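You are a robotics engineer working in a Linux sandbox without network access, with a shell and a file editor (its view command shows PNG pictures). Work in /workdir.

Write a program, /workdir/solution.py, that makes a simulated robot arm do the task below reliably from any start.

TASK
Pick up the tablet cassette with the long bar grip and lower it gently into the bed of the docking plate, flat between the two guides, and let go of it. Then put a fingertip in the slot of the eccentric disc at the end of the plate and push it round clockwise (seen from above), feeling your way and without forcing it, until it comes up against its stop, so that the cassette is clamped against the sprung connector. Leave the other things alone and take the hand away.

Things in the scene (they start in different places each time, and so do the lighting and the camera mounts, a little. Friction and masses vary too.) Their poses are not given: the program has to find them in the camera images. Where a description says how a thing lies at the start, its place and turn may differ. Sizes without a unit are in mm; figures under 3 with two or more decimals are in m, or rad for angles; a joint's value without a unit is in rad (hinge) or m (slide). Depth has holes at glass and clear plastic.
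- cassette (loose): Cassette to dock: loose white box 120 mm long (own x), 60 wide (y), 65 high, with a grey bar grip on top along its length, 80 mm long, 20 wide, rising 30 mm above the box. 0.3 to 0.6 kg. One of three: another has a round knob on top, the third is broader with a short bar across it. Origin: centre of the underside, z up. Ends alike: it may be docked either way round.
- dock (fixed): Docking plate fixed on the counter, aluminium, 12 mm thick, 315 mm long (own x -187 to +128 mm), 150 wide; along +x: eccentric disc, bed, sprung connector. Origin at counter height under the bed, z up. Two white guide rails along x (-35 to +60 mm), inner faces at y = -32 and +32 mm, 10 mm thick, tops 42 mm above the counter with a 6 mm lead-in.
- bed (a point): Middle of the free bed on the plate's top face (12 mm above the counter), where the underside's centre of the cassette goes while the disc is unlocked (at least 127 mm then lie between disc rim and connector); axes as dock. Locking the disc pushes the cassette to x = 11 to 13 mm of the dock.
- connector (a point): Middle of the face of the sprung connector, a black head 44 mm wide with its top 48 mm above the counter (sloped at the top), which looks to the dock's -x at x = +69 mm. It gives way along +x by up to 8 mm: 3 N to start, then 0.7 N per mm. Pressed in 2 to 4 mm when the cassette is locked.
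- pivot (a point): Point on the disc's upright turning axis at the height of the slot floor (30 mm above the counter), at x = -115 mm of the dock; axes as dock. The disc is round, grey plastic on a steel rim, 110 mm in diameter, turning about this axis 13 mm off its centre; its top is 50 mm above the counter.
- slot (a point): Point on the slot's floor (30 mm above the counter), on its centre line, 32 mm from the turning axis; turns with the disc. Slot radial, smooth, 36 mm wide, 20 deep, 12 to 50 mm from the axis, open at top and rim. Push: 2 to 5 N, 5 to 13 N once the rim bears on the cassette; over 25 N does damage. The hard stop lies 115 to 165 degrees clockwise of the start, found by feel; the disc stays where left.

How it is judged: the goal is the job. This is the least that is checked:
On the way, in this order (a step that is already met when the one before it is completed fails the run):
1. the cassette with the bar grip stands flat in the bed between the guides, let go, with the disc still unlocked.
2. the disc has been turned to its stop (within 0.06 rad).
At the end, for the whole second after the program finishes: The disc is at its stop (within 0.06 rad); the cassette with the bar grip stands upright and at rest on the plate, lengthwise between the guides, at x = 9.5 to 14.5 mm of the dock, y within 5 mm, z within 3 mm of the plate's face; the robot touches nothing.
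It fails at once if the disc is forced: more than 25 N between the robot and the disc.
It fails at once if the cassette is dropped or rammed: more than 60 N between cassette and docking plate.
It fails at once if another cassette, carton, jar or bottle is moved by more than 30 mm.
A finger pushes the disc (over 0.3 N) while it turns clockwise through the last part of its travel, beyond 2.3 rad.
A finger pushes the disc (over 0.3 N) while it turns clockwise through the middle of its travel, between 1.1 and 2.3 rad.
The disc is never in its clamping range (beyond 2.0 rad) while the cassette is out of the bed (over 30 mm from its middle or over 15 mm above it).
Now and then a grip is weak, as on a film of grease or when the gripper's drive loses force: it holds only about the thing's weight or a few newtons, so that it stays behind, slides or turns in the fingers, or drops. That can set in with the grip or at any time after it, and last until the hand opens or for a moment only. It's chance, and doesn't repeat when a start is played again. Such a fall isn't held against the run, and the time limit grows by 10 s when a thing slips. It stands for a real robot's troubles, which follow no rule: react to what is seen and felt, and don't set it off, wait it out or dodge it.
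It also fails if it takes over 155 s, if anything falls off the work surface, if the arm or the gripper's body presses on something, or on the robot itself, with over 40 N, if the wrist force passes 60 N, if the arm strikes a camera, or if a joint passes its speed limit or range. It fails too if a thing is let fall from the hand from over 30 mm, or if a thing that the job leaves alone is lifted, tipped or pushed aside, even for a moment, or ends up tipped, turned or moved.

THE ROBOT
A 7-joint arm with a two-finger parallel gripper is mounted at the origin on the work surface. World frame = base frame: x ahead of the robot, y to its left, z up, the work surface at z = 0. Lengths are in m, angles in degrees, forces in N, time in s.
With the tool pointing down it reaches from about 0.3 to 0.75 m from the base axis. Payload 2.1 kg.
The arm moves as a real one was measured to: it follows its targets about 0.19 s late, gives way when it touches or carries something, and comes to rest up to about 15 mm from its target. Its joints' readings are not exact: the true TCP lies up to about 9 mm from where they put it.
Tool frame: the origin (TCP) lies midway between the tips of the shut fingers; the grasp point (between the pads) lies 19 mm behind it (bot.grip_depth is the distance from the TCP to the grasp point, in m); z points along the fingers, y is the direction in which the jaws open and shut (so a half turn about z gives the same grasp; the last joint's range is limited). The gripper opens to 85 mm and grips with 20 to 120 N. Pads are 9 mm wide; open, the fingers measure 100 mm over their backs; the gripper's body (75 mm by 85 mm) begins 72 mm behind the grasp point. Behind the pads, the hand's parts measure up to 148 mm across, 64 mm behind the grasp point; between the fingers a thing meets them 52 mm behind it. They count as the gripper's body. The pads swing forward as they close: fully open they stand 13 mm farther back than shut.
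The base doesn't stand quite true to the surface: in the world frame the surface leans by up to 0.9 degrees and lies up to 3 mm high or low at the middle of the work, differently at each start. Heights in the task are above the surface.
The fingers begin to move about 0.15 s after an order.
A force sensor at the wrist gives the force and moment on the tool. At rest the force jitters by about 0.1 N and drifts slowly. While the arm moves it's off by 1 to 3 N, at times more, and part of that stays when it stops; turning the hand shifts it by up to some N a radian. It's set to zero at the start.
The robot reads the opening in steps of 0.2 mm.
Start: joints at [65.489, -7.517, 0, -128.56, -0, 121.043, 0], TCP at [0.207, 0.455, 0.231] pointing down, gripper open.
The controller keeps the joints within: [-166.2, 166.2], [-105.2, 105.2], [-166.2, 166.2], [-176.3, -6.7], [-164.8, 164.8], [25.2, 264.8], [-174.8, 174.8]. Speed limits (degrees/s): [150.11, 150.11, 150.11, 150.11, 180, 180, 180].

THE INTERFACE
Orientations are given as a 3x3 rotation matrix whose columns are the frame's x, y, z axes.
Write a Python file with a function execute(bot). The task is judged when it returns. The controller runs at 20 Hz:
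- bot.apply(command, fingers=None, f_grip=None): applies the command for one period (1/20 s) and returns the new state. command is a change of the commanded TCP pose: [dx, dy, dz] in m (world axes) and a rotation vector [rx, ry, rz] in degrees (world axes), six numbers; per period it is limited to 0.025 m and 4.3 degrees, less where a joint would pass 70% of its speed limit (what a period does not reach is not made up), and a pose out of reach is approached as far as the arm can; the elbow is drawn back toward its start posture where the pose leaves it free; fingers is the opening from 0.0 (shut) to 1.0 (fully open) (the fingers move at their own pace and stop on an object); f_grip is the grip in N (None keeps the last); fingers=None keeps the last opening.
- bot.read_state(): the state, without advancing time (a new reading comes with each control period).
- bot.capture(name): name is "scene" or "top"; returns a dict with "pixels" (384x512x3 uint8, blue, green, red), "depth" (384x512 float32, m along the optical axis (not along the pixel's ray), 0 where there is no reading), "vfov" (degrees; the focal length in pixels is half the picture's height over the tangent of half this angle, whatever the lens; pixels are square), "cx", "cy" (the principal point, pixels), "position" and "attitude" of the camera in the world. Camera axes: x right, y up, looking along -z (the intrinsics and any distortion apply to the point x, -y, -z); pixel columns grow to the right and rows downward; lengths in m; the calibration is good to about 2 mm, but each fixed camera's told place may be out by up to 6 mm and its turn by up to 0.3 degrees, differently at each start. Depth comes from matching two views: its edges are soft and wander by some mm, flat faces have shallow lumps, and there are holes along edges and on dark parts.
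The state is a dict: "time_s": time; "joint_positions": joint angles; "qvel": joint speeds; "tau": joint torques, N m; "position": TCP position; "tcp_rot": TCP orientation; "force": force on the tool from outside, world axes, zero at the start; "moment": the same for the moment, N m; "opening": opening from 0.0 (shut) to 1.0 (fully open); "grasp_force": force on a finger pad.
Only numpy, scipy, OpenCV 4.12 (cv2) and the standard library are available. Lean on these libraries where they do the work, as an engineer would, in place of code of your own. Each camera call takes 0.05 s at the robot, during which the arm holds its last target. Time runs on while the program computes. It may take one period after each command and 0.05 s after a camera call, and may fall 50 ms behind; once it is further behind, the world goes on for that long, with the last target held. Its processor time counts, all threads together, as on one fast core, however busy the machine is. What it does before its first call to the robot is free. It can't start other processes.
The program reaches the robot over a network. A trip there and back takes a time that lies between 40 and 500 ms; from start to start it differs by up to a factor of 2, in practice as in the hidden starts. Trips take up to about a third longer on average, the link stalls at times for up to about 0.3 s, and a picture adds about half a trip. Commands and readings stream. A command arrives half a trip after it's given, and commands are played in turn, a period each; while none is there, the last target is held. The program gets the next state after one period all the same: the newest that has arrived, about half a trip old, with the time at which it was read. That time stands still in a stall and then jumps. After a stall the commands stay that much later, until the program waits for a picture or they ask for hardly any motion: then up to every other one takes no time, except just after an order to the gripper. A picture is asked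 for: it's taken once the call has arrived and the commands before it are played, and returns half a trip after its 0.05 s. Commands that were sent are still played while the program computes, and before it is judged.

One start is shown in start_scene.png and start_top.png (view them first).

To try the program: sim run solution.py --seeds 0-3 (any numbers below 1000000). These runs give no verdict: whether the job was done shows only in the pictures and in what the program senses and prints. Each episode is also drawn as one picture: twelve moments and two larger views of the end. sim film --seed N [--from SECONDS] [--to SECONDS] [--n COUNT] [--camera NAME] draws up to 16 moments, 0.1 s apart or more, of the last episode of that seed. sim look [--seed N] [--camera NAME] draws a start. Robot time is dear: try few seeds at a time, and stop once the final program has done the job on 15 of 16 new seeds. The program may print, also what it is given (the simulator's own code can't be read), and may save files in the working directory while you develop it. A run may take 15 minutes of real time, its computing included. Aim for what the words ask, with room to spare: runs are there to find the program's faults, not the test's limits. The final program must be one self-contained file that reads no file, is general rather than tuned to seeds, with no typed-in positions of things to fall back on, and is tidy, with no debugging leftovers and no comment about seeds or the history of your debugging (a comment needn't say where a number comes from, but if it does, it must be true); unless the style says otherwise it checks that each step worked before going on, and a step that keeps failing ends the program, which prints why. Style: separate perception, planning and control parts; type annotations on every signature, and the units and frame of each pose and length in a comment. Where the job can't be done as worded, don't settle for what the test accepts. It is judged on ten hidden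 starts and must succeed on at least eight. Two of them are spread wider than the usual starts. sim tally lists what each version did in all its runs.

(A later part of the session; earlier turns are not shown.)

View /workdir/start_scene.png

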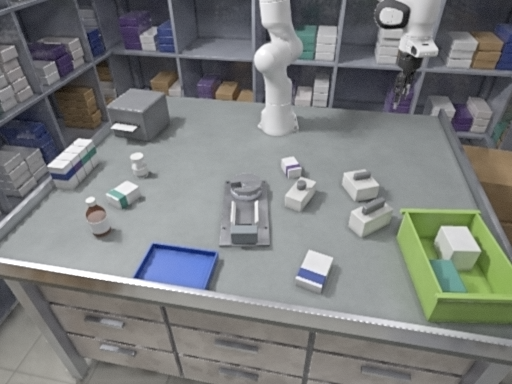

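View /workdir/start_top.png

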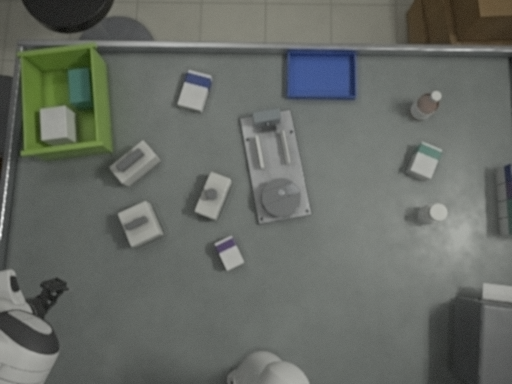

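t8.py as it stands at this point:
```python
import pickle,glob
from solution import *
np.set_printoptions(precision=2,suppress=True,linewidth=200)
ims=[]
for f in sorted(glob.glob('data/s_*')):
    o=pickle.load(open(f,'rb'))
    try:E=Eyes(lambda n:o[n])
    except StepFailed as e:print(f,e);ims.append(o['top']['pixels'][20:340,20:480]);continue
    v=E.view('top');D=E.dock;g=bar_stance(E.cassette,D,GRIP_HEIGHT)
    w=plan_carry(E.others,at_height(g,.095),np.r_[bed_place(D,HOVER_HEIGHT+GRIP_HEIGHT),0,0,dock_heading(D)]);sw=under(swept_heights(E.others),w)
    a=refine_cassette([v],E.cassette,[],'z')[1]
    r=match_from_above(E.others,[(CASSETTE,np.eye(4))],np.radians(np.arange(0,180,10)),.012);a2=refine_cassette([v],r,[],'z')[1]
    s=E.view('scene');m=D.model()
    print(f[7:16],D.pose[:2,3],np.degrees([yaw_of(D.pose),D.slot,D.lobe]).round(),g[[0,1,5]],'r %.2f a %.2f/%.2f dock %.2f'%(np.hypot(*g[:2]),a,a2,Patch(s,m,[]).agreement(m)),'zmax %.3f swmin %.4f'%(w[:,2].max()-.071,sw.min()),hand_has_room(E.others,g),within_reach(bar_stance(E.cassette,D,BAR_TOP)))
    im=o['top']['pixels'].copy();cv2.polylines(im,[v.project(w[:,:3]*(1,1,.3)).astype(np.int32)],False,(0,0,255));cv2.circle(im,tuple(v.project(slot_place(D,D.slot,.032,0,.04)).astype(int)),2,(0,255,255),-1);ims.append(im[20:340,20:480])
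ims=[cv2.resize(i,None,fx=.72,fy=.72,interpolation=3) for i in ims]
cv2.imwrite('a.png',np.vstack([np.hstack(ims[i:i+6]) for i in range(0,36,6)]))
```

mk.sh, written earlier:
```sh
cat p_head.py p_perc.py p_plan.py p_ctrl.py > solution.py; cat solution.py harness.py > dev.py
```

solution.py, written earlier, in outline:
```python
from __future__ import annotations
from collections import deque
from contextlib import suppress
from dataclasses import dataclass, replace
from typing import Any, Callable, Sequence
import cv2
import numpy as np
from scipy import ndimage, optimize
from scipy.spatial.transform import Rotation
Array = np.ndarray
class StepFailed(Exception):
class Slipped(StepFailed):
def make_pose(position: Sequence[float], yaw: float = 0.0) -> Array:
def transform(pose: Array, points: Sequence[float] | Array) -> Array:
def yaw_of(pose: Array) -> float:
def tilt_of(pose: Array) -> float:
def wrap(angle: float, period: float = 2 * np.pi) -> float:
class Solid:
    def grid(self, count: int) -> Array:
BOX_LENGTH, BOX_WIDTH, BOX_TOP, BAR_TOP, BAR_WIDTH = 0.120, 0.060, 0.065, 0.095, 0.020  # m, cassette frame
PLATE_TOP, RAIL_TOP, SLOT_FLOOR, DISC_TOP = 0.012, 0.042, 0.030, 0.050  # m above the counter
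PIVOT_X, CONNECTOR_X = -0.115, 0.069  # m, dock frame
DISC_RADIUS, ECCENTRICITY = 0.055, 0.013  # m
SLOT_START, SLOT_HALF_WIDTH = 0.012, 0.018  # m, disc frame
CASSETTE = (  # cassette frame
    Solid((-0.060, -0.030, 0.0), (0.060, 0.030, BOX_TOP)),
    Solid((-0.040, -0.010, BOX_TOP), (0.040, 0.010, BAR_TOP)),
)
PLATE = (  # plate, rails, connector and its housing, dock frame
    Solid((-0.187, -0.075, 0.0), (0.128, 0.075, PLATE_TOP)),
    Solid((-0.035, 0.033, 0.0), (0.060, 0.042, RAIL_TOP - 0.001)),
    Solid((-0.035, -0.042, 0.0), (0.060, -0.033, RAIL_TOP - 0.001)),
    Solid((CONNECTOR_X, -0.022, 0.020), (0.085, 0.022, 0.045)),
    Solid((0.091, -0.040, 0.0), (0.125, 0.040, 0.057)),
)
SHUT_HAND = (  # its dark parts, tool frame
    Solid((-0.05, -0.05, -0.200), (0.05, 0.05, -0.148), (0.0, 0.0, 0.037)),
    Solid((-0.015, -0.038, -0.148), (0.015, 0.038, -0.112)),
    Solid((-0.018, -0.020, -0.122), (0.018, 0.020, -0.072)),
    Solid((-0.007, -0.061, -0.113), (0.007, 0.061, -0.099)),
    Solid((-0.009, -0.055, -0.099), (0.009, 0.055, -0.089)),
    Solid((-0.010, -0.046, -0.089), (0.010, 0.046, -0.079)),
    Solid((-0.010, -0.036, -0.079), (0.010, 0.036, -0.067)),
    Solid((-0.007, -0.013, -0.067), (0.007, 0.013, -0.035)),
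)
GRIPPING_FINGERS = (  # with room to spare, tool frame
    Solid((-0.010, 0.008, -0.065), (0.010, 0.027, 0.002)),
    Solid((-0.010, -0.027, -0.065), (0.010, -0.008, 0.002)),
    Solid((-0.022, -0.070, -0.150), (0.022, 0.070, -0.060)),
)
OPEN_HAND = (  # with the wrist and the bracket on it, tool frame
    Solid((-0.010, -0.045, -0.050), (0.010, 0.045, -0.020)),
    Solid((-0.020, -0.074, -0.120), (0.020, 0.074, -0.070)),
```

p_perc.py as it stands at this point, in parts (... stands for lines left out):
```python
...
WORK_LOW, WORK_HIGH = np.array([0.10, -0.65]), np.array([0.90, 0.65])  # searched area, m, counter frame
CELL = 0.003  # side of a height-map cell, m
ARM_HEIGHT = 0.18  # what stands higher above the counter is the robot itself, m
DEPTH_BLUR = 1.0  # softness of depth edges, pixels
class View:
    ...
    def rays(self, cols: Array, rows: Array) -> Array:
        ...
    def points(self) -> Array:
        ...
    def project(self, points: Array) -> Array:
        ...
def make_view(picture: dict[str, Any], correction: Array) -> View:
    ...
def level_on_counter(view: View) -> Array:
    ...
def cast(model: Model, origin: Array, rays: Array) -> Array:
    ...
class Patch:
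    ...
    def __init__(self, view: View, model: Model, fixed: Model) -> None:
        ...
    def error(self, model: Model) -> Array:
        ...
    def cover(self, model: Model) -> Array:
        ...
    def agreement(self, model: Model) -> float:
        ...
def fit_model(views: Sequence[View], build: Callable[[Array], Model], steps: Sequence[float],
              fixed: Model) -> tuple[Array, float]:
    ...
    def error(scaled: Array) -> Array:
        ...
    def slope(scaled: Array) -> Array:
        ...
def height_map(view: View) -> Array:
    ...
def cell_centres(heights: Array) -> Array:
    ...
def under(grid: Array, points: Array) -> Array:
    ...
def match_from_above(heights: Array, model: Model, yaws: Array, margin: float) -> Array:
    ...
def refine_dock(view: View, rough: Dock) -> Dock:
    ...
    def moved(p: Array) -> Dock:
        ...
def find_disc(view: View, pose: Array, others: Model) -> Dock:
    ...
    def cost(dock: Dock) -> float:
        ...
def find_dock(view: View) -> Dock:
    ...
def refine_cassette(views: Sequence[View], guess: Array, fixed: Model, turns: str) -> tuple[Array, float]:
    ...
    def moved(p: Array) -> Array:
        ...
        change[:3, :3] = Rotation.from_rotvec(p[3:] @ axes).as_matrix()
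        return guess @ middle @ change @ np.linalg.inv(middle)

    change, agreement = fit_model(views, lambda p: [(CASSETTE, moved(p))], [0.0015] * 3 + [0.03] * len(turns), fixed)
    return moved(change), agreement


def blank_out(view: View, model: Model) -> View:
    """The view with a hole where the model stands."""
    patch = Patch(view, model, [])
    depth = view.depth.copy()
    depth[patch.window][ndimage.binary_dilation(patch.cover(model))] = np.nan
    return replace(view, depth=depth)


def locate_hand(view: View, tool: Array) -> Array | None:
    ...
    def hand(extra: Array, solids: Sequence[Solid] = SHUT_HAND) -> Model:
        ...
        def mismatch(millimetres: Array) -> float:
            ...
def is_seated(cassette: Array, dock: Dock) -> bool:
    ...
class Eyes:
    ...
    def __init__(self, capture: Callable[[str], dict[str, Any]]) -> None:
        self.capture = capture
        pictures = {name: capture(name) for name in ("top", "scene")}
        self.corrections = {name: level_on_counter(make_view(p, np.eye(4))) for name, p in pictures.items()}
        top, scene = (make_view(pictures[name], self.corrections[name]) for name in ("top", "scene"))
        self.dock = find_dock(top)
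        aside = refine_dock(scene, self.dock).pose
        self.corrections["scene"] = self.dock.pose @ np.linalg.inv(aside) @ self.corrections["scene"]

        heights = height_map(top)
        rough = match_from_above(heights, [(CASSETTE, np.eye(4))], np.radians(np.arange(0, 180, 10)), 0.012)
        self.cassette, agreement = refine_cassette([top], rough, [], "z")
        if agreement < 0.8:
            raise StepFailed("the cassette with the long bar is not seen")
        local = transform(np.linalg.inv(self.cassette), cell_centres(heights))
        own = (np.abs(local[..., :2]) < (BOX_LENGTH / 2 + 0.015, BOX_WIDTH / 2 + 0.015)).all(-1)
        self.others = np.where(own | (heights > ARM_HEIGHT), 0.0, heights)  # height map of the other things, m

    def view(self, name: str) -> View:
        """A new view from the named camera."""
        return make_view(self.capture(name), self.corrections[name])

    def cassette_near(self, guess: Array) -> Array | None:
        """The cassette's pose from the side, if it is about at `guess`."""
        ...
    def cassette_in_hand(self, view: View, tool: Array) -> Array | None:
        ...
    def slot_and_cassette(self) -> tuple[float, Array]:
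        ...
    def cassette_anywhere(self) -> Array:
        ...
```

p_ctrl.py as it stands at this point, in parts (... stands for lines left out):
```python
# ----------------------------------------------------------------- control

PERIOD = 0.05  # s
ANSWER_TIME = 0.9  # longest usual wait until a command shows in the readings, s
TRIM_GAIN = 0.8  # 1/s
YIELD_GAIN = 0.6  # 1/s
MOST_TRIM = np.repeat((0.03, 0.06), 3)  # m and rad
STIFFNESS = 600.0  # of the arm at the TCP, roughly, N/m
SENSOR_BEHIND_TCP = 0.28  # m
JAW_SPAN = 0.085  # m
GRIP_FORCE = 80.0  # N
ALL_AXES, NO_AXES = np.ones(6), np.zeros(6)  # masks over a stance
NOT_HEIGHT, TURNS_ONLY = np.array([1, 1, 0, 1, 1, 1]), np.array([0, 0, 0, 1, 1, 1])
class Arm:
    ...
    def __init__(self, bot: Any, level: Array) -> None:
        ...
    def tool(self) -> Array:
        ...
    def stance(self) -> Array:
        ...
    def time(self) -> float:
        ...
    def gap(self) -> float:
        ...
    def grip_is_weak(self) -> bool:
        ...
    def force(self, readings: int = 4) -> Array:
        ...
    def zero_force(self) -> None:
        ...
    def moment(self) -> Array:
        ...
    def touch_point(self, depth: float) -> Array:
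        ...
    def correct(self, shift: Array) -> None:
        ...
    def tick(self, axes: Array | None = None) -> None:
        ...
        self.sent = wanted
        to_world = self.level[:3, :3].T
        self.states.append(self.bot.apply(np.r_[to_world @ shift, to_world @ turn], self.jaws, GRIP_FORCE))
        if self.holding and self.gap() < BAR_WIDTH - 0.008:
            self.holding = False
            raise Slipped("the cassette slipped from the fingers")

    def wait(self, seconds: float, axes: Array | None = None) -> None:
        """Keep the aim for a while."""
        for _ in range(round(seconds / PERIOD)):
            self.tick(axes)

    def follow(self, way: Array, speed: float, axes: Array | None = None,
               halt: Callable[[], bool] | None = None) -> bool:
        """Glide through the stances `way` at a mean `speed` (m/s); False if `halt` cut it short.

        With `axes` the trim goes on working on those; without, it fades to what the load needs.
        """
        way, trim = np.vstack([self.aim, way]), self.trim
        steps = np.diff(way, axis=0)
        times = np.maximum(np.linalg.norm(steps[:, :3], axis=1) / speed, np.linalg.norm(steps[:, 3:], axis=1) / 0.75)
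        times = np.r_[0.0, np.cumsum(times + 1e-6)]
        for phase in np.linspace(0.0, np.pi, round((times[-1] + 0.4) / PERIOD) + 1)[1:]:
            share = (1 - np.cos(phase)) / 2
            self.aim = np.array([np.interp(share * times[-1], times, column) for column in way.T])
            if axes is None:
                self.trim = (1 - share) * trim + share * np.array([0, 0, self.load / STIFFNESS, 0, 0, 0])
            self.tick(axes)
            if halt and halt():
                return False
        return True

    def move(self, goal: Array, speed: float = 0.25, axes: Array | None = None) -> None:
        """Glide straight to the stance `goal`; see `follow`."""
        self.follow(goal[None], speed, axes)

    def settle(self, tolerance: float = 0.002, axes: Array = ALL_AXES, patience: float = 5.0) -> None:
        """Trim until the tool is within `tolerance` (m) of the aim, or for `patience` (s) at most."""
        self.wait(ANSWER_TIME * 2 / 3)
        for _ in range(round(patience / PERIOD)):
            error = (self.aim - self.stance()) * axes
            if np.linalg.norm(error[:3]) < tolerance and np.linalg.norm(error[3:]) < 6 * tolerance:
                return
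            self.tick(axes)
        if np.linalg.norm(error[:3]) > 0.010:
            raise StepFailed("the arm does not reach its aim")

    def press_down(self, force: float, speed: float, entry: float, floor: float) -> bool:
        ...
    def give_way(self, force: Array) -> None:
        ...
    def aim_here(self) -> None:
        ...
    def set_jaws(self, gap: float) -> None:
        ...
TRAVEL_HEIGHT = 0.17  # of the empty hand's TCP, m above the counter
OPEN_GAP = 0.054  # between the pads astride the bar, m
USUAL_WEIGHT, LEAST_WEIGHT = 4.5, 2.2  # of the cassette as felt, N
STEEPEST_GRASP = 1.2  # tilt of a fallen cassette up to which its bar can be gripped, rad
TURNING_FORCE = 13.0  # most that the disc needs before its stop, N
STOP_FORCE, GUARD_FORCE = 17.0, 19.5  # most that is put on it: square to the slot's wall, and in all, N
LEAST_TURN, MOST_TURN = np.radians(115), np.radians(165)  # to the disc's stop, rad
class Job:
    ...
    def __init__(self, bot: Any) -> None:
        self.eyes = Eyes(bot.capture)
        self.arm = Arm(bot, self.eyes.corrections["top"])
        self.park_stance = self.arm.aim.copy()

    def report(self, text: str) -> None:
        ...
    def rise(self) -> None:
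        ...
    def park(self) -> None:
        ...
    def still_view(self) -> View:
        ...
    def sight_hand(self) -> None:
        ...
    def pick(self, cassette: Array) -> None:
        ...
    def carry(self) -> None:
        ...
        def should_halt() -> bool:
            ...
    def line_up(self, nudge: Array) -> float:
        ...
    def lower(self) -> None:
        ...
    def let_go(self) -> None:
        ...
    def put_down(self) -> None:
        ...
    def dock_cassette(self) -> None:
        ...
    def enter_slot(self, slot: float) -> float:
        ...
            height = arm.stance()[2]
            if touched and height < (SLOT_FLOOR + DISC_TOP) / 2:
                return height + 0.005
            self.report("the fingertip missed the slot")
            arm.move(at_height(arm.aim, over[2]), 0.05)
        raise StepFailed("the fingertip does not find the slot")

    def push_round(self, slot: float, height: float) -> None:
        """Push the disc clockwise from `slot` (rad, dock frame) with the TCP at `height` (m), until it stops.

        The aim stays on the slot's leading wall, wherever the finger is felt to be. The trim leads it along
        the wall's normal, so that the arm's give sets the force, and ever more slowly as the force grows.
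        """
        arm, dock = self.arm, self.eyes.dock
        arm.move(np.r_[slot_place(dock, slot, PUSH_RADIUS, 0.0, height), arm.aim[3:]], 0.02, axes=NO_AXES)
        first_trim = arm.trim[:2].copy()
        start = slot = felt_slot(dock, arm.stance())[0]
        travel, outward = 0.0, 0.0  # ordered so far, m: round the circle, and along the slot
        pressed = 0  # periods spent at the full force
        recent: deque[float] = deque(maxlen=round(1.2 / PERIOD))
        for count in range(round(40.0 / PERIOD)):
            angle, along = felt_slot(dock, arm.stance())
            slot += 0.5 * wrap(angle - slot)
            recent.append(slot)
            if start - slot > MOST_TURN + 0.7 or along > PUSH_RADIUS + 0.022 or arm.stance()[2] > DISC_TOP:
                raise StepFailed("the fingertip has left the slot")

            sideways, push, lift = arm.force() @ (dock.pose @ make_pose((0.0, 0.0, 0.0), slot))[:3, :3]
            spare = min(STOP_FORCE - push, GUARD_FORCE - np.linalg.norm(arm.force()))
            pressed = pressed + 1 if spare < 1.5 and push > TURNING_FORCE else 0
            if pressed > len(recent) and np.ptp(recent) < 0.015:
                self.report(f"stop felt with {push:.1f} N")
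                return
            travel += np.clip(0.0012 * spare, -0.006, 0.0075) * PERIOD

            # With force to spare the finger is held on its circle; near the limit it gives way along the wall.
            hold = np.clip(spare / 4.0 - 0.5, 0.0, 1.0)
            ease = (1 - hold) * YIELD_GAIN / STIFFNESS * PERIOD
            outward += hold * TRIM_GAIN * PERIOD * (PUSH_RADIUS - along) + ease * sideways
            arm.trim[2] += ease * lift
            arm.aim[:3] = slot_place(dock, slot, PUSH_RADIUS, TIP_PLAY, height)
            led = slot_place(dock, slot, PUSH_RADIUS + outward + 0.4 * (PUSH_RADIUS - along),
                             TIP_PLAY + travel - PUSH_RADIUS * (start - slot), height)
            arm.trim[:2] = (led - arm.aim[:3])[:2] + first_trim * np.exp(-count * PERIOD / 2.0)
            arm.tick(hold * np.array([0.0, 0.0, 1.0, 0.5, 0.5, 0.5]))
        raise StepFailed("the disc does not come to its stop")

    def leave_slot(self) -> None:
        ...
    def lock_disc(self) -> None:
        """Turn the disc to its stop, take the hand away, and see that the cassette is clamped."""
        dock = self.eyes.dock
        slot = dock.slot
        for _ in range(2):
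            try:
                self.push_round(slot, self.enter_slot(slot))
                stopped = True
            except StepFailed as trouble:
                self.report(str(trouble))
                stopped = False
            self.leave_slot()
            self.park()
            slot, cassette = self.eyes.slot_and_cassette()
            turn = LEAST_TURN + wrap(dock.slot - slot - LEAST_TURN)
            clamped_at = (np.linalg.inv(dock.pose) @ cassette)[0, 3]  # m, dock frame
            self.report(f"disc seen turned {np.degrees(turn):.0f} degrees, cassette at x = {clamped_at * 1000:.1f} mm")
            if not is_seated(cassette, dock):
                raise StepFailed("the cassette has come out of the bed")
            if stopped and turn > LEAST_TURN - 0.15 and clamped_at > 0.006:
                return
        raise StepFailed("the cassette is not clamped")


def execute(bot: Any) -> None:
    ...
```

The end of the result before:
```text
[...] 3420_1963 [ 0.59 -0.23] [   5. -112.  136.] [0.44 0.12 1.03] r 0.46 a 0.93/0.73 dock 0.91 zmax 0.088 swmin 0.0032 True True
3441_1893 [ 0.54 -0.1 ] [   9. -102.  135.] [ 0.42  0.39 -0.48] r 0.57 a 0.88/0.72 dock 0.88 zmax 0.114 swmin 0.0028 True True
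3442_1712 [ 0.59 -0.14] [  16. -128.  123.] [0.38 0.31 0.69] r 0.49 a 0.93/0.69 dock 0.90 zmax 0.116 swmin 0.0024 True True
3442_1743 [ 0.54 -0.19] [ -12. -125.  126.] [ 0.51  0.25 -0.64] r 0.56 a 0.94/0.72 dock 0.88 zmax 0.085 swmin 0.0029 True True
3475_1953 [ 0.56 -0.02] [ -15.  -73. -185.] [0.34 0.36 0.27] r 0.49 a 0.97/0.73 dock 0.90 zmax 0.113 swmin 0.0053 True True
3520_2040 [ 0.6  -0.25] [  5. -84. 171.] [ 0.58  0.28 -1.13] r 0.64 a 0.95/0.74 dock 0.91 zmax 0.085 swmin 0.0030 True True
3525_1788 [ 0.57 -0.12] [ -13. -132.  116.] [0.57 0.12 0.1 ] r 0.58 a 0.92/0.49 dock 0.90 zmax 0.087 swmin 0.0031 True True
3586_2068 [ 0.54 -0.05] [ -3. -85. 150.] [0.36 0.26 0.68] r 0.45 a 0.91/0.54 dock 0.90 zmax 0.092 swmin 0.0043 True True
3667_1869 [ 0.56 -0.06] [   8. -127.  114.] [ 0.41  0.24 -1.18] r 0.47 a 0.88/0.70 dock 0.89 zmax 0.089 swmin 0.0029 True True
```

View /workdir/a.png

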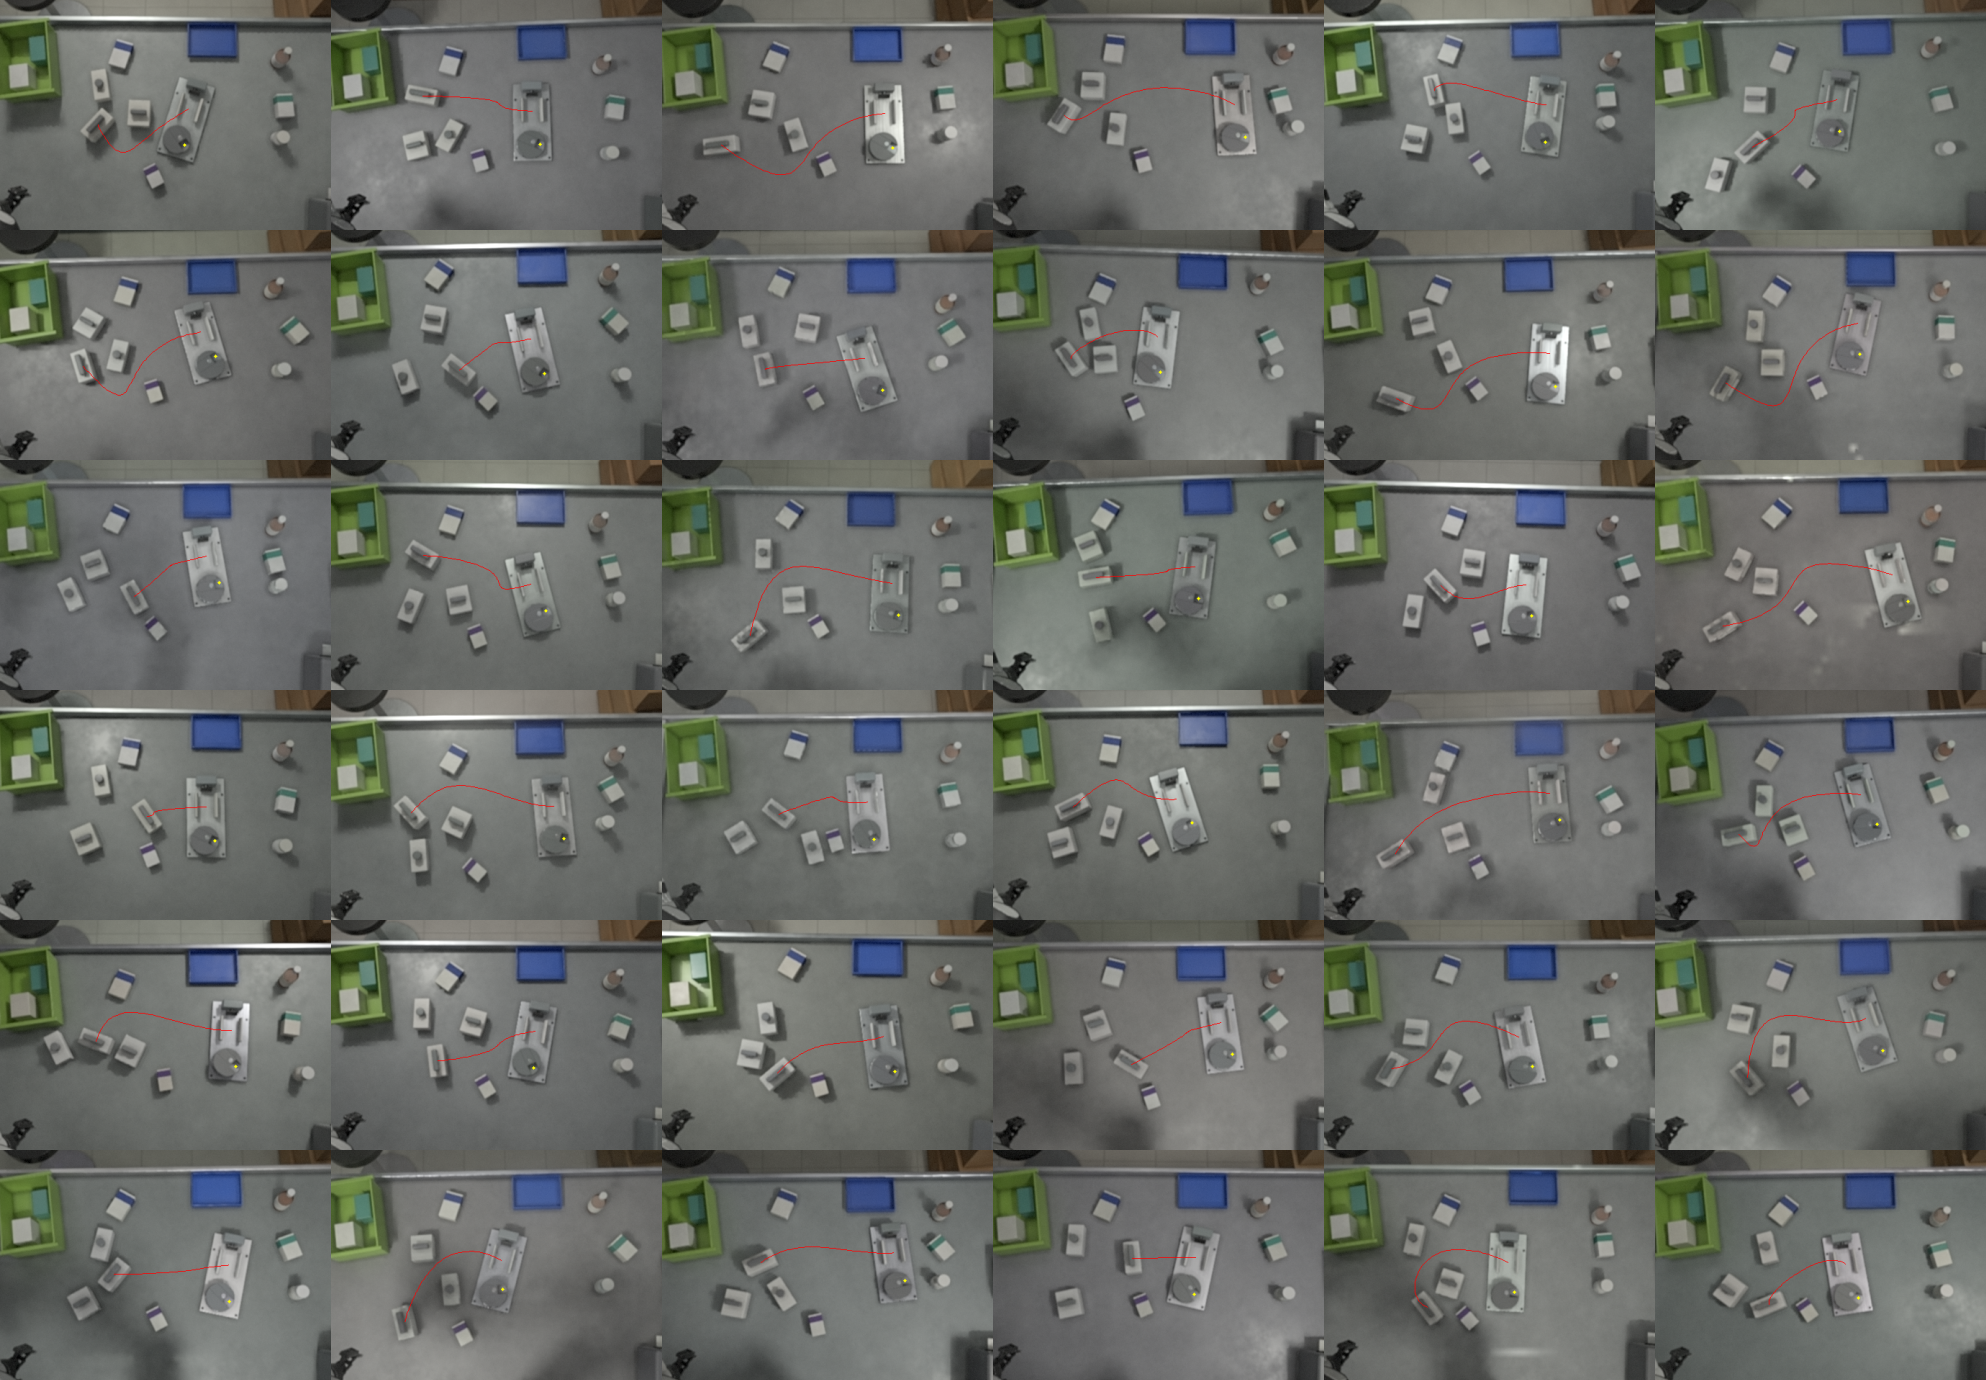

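```bash
cd /workdir; python3 - <<'E'
s=open('p_perc.py').read()
a=s.index('        heights = height_map(top)\n');b=s.index('    def view(self')
s=s[:a]+'''        self.cassette = find_cassette(top)
        heights = without_cassette(height_map(top), self.cassette)
        self.others = np.where(heights > ARM_HEIGHT, 0.0, heights)  # height map of the other things, m

'''+s[b:]
s=s.replace('''def blank_out''','''def without_cassette(heights: Array, cassette: Array) -> Array:
    """A height map (m) with bare counter where a cassette stands at this pose."""
    local = transform(np.linalg.inv(cassette), cell_centres(heights))
    own = (np.abs(local[..., :2]) < (BOX_LENGTH / 2 + 0.015, BOX_WIDTH / 2 + 0.015)).all(-1)
    return np.where(own, 0.0, heights)


def find_cassette(view: View) -> Array:
    """The pose of the cassette with the long bar, standing on the counter, in a view from above."""
    heights = height_map(view)
    for _ in range(3):
        rough = match_from_above(heights, [(CASSETTE, np.eye(4))], np.radians(np.arange(0, 180, 10)), 0.012)
        pose, agreement = refine_cassette([view], rough, [], "z")
        if agreement > 0.81:
            return pose
        heights = without_cassette(heights, rough)
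    raise StepFailed("the cassette with the long bar is not seen")


def blank_out''')
s+='''def first_look(capture: Callable[[str], dict[str, Any]]) -> Eyes:
    """Find the dock and the cassette, with fresh pictures if the first ones will not do."""
    for _ in range(2):
        with suppress(StepFailed):
            return Eyes(capture)
    return Eyes(capture)


'''
open('p_perc.py','w').write(s)
s=open('p_ctrl.py').read()
s=s.replace("Eyes(bot.capture)","first_look(bot.capture)")
s=s.replace("    def settle(self, tolerance: float = 0.002,","    def settle(self, tolerance: float,")
s=s.replace('''    def wait(self, seconds: float, axes: Array | None = None) -> None:''','''    def wait(self, seconds: float) -> None:''').replace('''        for _ in range(round(seconds / PERIOD)):
            self.tick(axes)''','''        for _ in range(round(seconds / PERIOD)):
            self.tick()''')
s=s.replace("np.linalg.norm(steps[:, 3:], axis=1) / 0.75)","np.linalg.norm(steps[:, 3:], axis=1) / TURN_SPEED)").replace('''        times = np.maximum(np.linalg.norm(steps[:, :3], axis=1) / speed, np''','''        times = np.maximum(np.linalg.norm(steps[:, :3], axis=1) / speed,
                           np''').replace("TRIM_GAIN = 0.8","TURN_SPEED = 0.75  # mean, of the tool, rad/s\nTRIM_GAIN = 0.8")
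open('p_ctrl.py','w').write(s)
E
sh mk.sh; python3 t8.py | awk '/True True/{n++} END{print n, NR}'
cat > t9.py <<'E'
import pickle,glob
from solution import *
for f in sorted(glob.glob('data/r_*')):
    o=pickle.load(open(f,'rb'));T=[p for p in o['pics'] if p['name']=='top'];D=Dock(*o['dock'])
    if len(T)<2:continue
    a,b=(make_view(p,o['corr']['top']) for p in(T[0],T[-1]));P=a.points()
    d=cv2.GaussianBlur(np.abs(a.grey-b.grey*np.median(a.grey/np.maximum(b.grey,1))),(0,0),.8)
    m=ndimage.binary_dilation((P[...,2]>.02)&(P[...,2]<.16),iterations=2)&(P[...,0]>.33)&(P[...,0]<.85)&(abs(P[...,1])<.5)
    m&=~ndimage.binary_dilation(np.linalg.norm(P[...,:2]-o['cas'][:2,3],axis=-1)<.08,iterations=3)
    L=transform(np.linalg.inv(D.pose),P);m&=~ndimage.binary_dilation((abs(L[...,0]+.03)<.19)&(abs(L[...,1])<.1),iterations=2)
    S=[l for l in o['log'] if l['tag']=='push_round'];fm=0
    if S:
        an=np.unwrap([felt_slot(D,l['stance'])[0] for l in S]);F=np.array([np.linalg.norm((l['force']-l['f0'])[:2]) for l in S]);fm=F[an-an[-1]>.06].max()
    print(f[7:16],'changed px',(d[m]>25).sum(),'of',m.sum(),'max force >0.06rad before stop %.1f'%fm)
E
python3 t9.py
```

```text
36 36
3006_1791 changed px 3 of 7078 max force >0.06rad before stop 7.9
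3106_2027 changed px 1 of 7010 max force >0.06rad before stop 0.0
3149_1982 changed px 0 of 6665 max force >0.06rad before stop 8.3
3162_1970 changed px 0 of 7339 max force >0.06rad before stop 7.3
3173_1970 changed px 0 of 7220 max force >0.06rad before stop 6.6
3175_1875 changed px 0 of 7251 max force >0.06rad before stop 9.7
3179_2025 changed px 0 of 7312 max force >0.06rad before stop 8.3
3219_1857 changed px 0 of 7332 max force >0.06rad before stop 7.3
3229_2009 changed px 3 of 7475 max force >0.06rad before stop 0.0
3229_2025 changed px 0 of 7105 max force >0.06rad before stop 9.8
3285_1775 changed px 0 of 6778 max force >0.06rad before stop 8.3
3332_2019 changed px 0 of 7493 max force >0.06rad before stop 8.3
3335_1950 changed px 0 of 6823 max force >0.06rad before stop 7.2
3336_1921 changed px 0 of 7055 max force >0.06rad before stop 0.0
3448_1868 changed px 0 of 7197 max force >0.06rad before stop 7.8
3473_1937 changed px 3 of 7454 max force >0.06rad before stop 7.8
3562_2039 changed px 0 of 7017 max force >0.06rad before stop 8.2
3599_2083 changed px 0 of 6973 max force >0.06rad before stop 6.2
3612_1929 changed px 0 of 7207 max force >0.06rad before stop 7.3
```

```bash
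cd /workdir; md5sum solution.py; sim run solution.py --seeds 200-207
```

```text
bc885d272f65db4dd4eeec63805903c4  solution.py
seed 200: ran (83.51 s, 0.8 s of it while the program computed)
  peaks (forces smoothed over 0.04 s; joint_speed as a share of its limit): {'wrist_N': 16.26, 'joint_speed': 0.25}
  printed:
     15.7 s  cassette lifted, weighing 4.4 N
     34.6 s  cassette set down 11 mm above the counter
     37.5 s  the cassette stands in the bed
     74.2 s  stop felt with 16.3 N
     81.3 s  disc seen turned 164 degrees, cassette at x = 10.4 mm
     81.3 s  done
seed 201: ran (81.03 s, 0.78 s of it while the program computed)
  peaks (forces smoothed over 0.04 s; joint_speed as a share of its limit): {'wrist_N': 16.34, 'joint_speed': 0.24}
  printed:
     15.1 s  cassette lifted, weighing 3.1 N
     32.9 s  cassette set down 13 mm above the counter
     35.6 s  the cassette stands in the bed
     71.0 s  stop felt with 16.3 N
     79.0 s  disc seen turned 150 degrees, cassette at x = 9.9 mm
     79.0 s  done
seed 202: ran (82.03 s, 0.73 s of it while the program computed)
  peaks (forces smoothed over 0.04 s; joint_speed as a share of its limit): {'wrist_N': 18.4, 'joint_speed': 0.32}
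  printed:
     16.0 s  cassette lifted, weighing 5.4 N
     34.4 s  cassette set down 9 mm above the counter
     37.3 s  the cassette stands in the bed
     71.8 s  stop felt with 17.2 N
     79.5 s  disc seen turned 150 degrees, cassette at x = 12.2 mm
     79.5 s  done
seed 203: ran (84.28 s, 0.89 s of it while the program computed)
  peaks (forces smoothed over 0.04 s; joint_speed as a share of its limit): {'wrist_N': 16.37, 'joint_speed': 0.28}
  printed:
     16.7 s  cassette lifted, weighing 5.4 N
     34.8 s  cassette set down 12 mm above the counter
     37.6 s  the cassette stands in the bed
     74.5 s  stop felt with 16.2 N
     82.1 s  disc seen turned 137 degrees, cassette at x = 10.4 mm
     82.1 s  done
seed 204: ran (94.63 s, 0.72 s of it while the program computed)
  peaks (forces smoothed over 0.04 s; joint_speed as a share of its limit): {'wrist_N': 16.13, 'joint_speed': 0.27}
  printed:
     14.1 s  the grip is weak
     18.8 s  cassette found again, tilted by 1 degrees
     30.5 s  cassette lifted, weighing 4.0 N
     48.6 s  cassette set down 12 mm above the counter
     51.4 s  the cassette stands in the bed
     84.5 s  stop felt with 16.0 N
     92.3 s  disc seen turned 136 degrees, cassette at x = 11.7 mm
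     92.3 s  done
seed 205: ran (98.42 s, 1.03 s of it while the program computed)
  peaks (forces smoothed over 0.04 s; joint_speed as a share of its limit): {'wrist_N': 16.4, 'joint_speed': 0.27}
  printed:
     13.9 s  the grip is weak
     19.5 s  cassette found again, tilted by 2 degrees
     31.1 s  cassette lifted, weighing 3.4 N
     50.0 s  cassette set down 12 mm above the counter
     52.6 s  the cassette stands in the bed
     88.2 s  stop felt with 15.9 N
     96.3 s  disc seen turned 153 degrees, cassette at x = 9.5 mm
     96.3 s  done
seed 206: ran (86.53 s, 1.0 s of it while the program computed)
  peaks (forces smoothed over 0.04 s; joint_speed as a share of its limit): {'wrist_N': 17.03, 'joint_speed': 0.25}
  printed:
     13.3 s  cassette lifted, weighing 4.7 N
     31.9 s  cassette set down 11 mm above the counter
     34.6 s  the cassette is not seen flat in the bed
     38.7 s  the cassette stands in the bed
     76.5 s  stop felt with 16.1 N
     84.3 s  disc seen turned 140 degrees, cassette at x = 10.5 mm
     84.3 s  done
seed 207: ran (79.99 s, 0.74 s of it while the program computed)
  peaks (forces smoothed over 0.04 s; joint_speed as a share of its limit): {'wrist_N': 16.51, 'joint_speed': 0.33}
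  printed:
     14.1 s  cassette lifted, weighing 4.8 N
     30.9 s  cassette set down 12 mm above the counter
     33.6 s  the cassette stands in the bed
     70.5 s  stop felt with 16.2 N
     77.9 s  disc seen turned 173 degrees, cassette at x = 12.5 mm
     77.9 s  done
seed 200 drawn, picture: /workdir/pics/film_76_200.png
seed 201 drawn, picture: /workdir/pics/film_76_201.png
seed 202 drawn, picture: /workdir/pics/film_76_202.png
seed 203 drawn, picture: /workdir/pics/film_76_203.png
seed 204 drawn, picture: /workdir/pics/film_76_204.png
seed 205 drawn, picture: /workdir/pics/film_76_205.png
seed 206 drawn, picture: /workdir/pics/film_76_206.png
seed 207 drawn, picture: /workdir/pics/film_76_207.png
8 run
```

```bash
cd /workdir; sim run solution.py --seeds 208-215
```

View /workdir/pics/film_76_207.png

```text
seed 208: ran (78.43 s, 0.77 s of it while the program computed)
  peaks (forces smoothed over 0.04 s; joint_speed as a share of its limit): {'wrist_N': 16.33, 'joint_speed': 0.4}
  printed:
     13.6 s  cassette lifted, weighing 5.5 N
     32.7 s  cassette set down 12 mm above the counter
     35.5 s  the cassette stands in the bed
     69.0 s  stop felt with 16.3 N
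     76.4 s  disc seen turned 140 degrees, cassette at x = 11.0 mm
     76.4 s  done
seed 209: ran (80.24 s, 0.77 s of it while the program computed)
  peaks (forces smoothed over 0.04 s; joint_speed as a share of its limit): {'wrist_N': 16.93, 'joint_speed': 0.26}
  printed:
     16.3 s  cassette lifted, weighing 5.6 N
     33.0 s  cassette set down 11 mm above the counter
     36.0 s  the cassette stands in the bed
     70.3 s  stop felt with 16.3 N
     77.8 s  disc seen turned 136 degrees, cassette at x = 12.3 mm
     77.8 s  done
seed 210: ran (79.05 s, 0.73 s of it while the program computed)
  peaks (forces smoothed over 0.04 s; joint_speed as a share of its limit): {'wrist_N': 16.47, 'joint_speed': 0.26}
  printed:
     13.8 s  cassette lifted, weighing 4.0 N
     31.6 s  cassette set down 13 mm above the counter
     34.2 s  the cassette stands in the bed
     69.0 s  stop felt with 16.2 N
     76.9 s  disc seen turned 158 degrees, cassette at x = 12.2 mm
     76.9 s  done
seed 211: ran (75.66 s, 0.79 s of it while the program computed)
  peaks (forces smoothed over 0.04 s; joint_speed as a share of its limit): {'wrist_N': 16.48, 'joint_speed': 0.25}
  printed:
     13.3 s  cassette lifted, weighing 3.5 N
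     30.3 s  cassette set down 13 mm above the counter
     33.0 s  the cassette stands in the bed
     65.7 s  stop felt with 16.2 N
     73.6 s  disc seen turned 126 degrees, cassette at x = 12.8 mm
     73.6 s  done
seed 212: ran (72.89 s, 0.74 s of it while the program computed)
  peaks (forces smoothed over 0.04 s; joint_speed as a share of its limit): {'wrist_N': 16.71, 'joint_speed': 0.4}
  printed:
     11.1 s  cassette lifted, weighing 3.6 N
     28.4 s  cassette set down 14 mm above the counter
     31.1 s  the cassette stands in the bed
     63.4 s  stop felt with 16.3 N
     70.8 s  disc seen turned 133 degrees, cassette at x = 11.7 mm
     70.8 s  done
seed 213: ran (78.03 s, 0.82 s of it while the program computed)
  peaks (forces smoothed over 0.04 s; joint_speed as a share of its limit): {'wrist_N': 16.01, 'joint_speed': 0.28}
  printed:
     15.7 s  cassette lifted, weighing 3.8 N
     31.1 s  cassette set down 11 mm above the counter
     33.8 s  the cassette stands in the bed
     68.5 s  stop felt with 16.2 N
     75.9 s  disc seen turned 156 degrees, cassette at x = 12.0 mm
     75.9 s  done
seed 214: ran (78.72 s, 0.81 s of it while the program computed)
  peaks (forces smoothed over 0.04 s; joint_speed as a share of its limit): {'wrist_N': 16.38, 'joint_speed': 0.23}
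  printed:
     15.6 s  cassette lifted, weighing 5.3 N
     33.5 s  cassette set down 12 mm above the counter
     36.1 s  the cassette stands in the bed
     68.5 s  stop felt with 15.9 N
     76.6 s  disc seen turned 126 degrees, cassette at x = 10.0 mm
     76.6 s  done
seed 215: ran (80.68 s, 0.75 s of it while the program computed)
  peaks (forces smoothed over 0.04 s; joint_speed as a share of its limit): {'wrist_N': 16.94, 'joint_speed': 0.24}
  printed:
     14.6 s  cassette lifted, weighing 5.3 N
     34.1 s  cassette set down 12 mm above the counter
     36.9 s  the cassette stands in the bed
     70.3 s  stop felt with 16.4 N
     78.4 s  disc seen turned 162 degrees, cassette at x = 12.9 mm
     78.4 s  done
seed 208 drawn, picture: /workdir/pics/film_84_208.png
seed 209 drawn, picture: /workdir/pics/film_84_209.png
seed 210 drawn, picture: /workdir/pics/film_84_210.png
seed 211 drawn, picture: /workdir/pics/film_84_211.png
seed 212 drawn, picture: /workdir/pics/film_84_212.png
seed 213 drawn, picture: /workdir/pics/film_84_213.png
seed 214 drawn, picture: /workdir/pics/film_84_214.png
seed 215 drawn, picture: /workdir/pics/film_84_215.png
8 run
```

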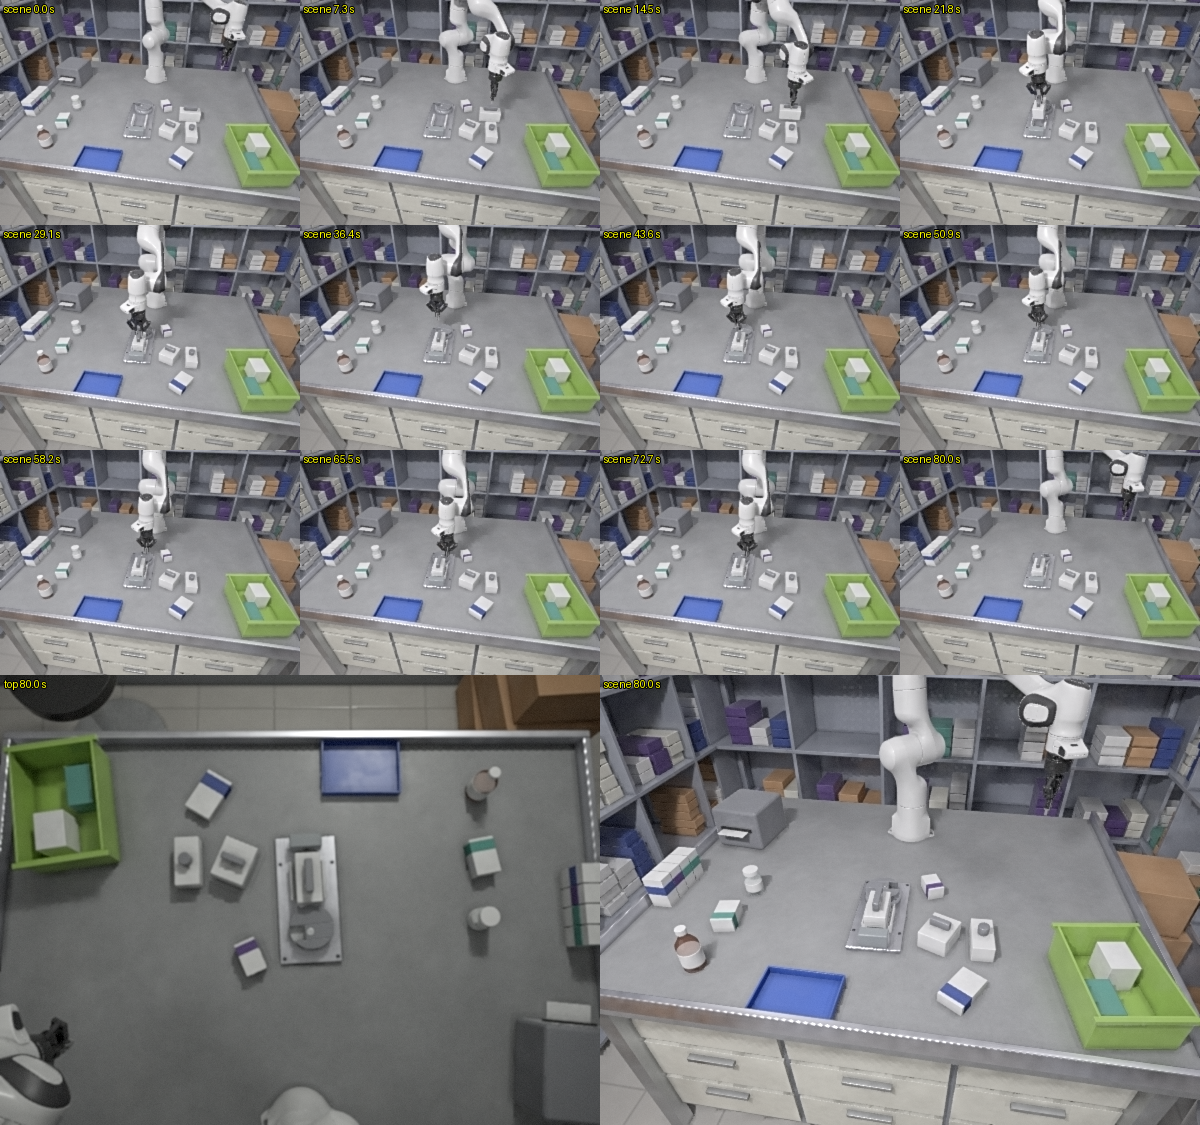

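```bash
cd /workdir; python3 - <<'E'
import cv2,glob,numpy as np,ast
T=[];Dd=[]
for s in range(200,216):
    im=cv2.imread(glob.glob(f'pics/film_*_{s}.png')[0]);a=im[:225,:300];b=im[450:675,900:1200]
    d=np.clip(cv2.absdiff(a,b).astype(int)*4,0,255).astype('u1')[70:195,10:290]
    T.append(np.vstack([cv2.resize(im[740:1010,100:540],(440,220)),cv2.resize(d,(440,170))]))
cv2.imwrite('a.png',np.vstack([np.hstack(T[i:i+4]) for i in range(0,16,4)]))
t=ast.parse(open('solution.py').read())
for n in ast.walk(t):
    if isinstance(n,ast.FunctionDef):
        if n.returns is None or any(a.annotation is None and a.arg!='self' for a in n.args.args):print('unannotated',n.name)
src=open('solution.py').read()
import re
for w in set(re.findall(r'\b[A-Z][A-Z_]{3,}\b',src))|{n.name for n in ast.walk(t) if isinstance(n,ast.FunctionDef)}:
    if len(re.findall(r'\b'+w+r'\b',src))<2:print('unused',w)
E
md5sum solution.py; wc -l solution.py; grep -niE "seed|debug|open\(" solution.py; sim tally | tail -15
```

View /workdir/a.png

```text
unused MORPH_ELLIPSE
unused TM_SQDIFF
unused INTER_AREA
unused execute
bc885d272f65db4dd4eeec63805903c4  solution.py
1134 solution.py
versions 1-1: 6 runs
version 2, e1.py: 1 runs, on seeds 0; peak wrist force 15 N, highest fall 0 mm, largest shift of a thing to be left alone 0 mm
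version 3, e2.py: 1 runs, on seeds 1; peak wrist force 3 N, highest fall 0 mm, largest shift of a thing to be left alone 0 mm
version 4, dev.py: 1 runs, on seeds 0; peak wrist force 20 N, highest fall 0 mm, largest shift of a thing to be left alone 0 mm
version 5, dev.py: 4 runs, on seeds 1-4; peak wrist force 20 N, highest fall 1 mm, largest shift of a thing to be left alone 0 mm
version 6, dev.py: 6 runs, on seeds 5-10; peak wrist force 18 N, highest fall 0 mm, largest shift of a thing to be left alone 0 mm
version 7, dev_inj.py: 4 runs, on seeds 11-14; peak wrist force 17 N, highest fall 47 mm, largest shift of a thing to be left alone 0 mm
version 8, dev_inj.py: 4 runs, on seeds 14-17; peak wrist force 29 N, highest fall 26 mm, largest shift of a thing to be left alone 0 mm
version 9, dev_inj.py: 2 runs, on seeds 18-19; peak wrist force 18 N, highest fall 21 mm, largest shift of a thing to be left alone 0 mm
version 10, dev_inj.py: 2 runs, on seeds 3-4; peak wrist force 16 N, highest fall 6 mm, largest shift of a thing to be left alone 0 mm
version 11, dev_inj.py: 1 runs, on seeds 3; peak wrist force 16 N, highest fall 0 mm, largest shift of a thing to be left alone 0 mm
version 12, cap2.py: 36 runs, on seeds 100-135; peak wrist force 0 N, highest fall 0 mm, largest shift of a thing to be left alone 0 mm
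version 13, solution.py as it stands: 16 runs, on seeds 200-215; peak wrist force 18 N, highest fall 0 mm, largest shift of a thing to be left alone 0 mm
```

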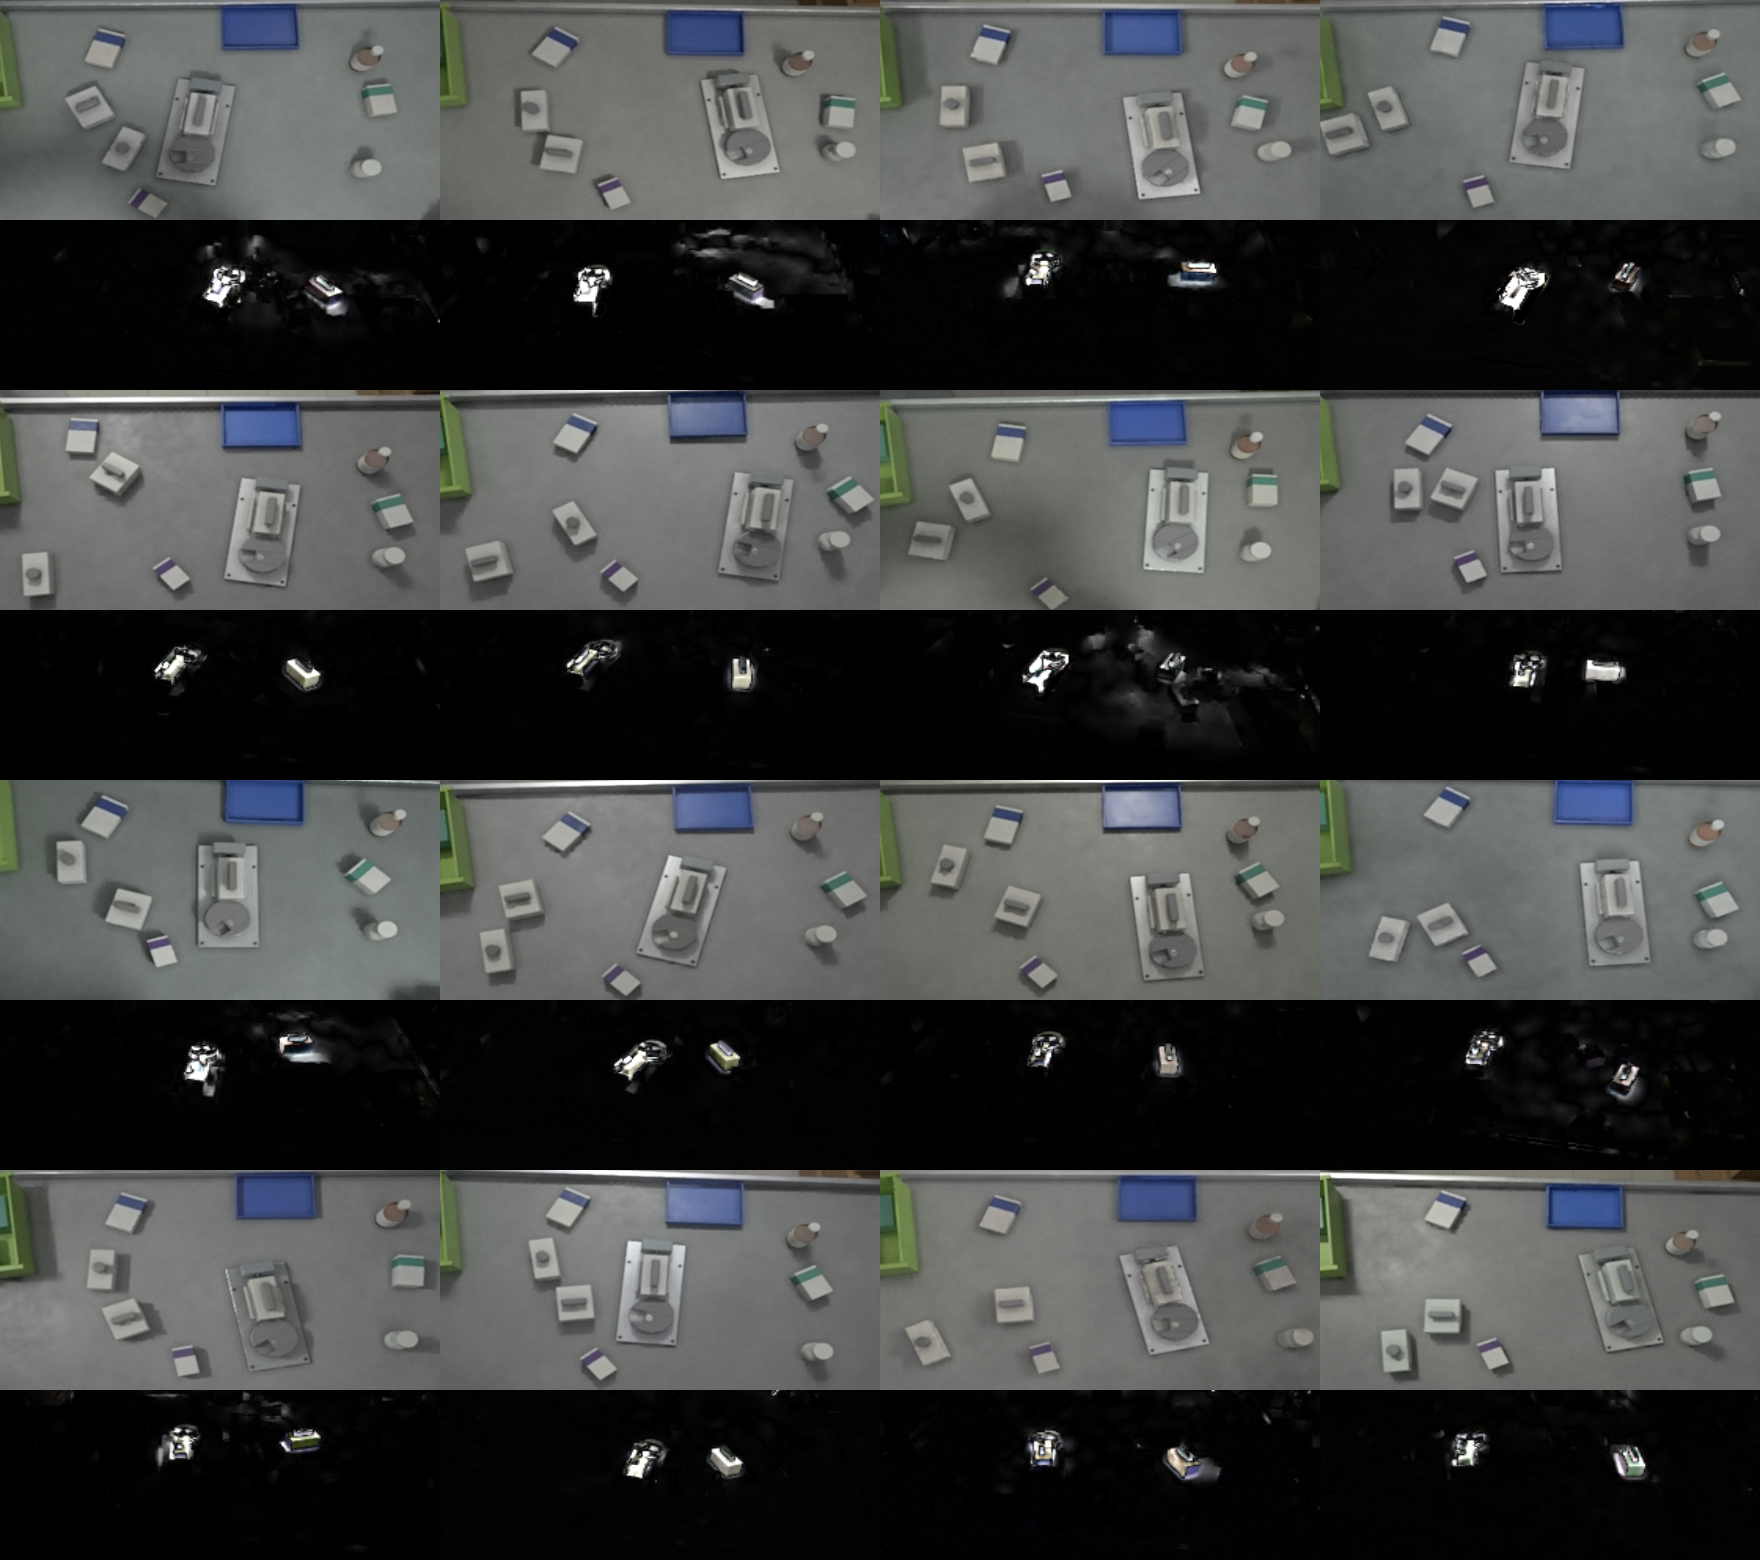

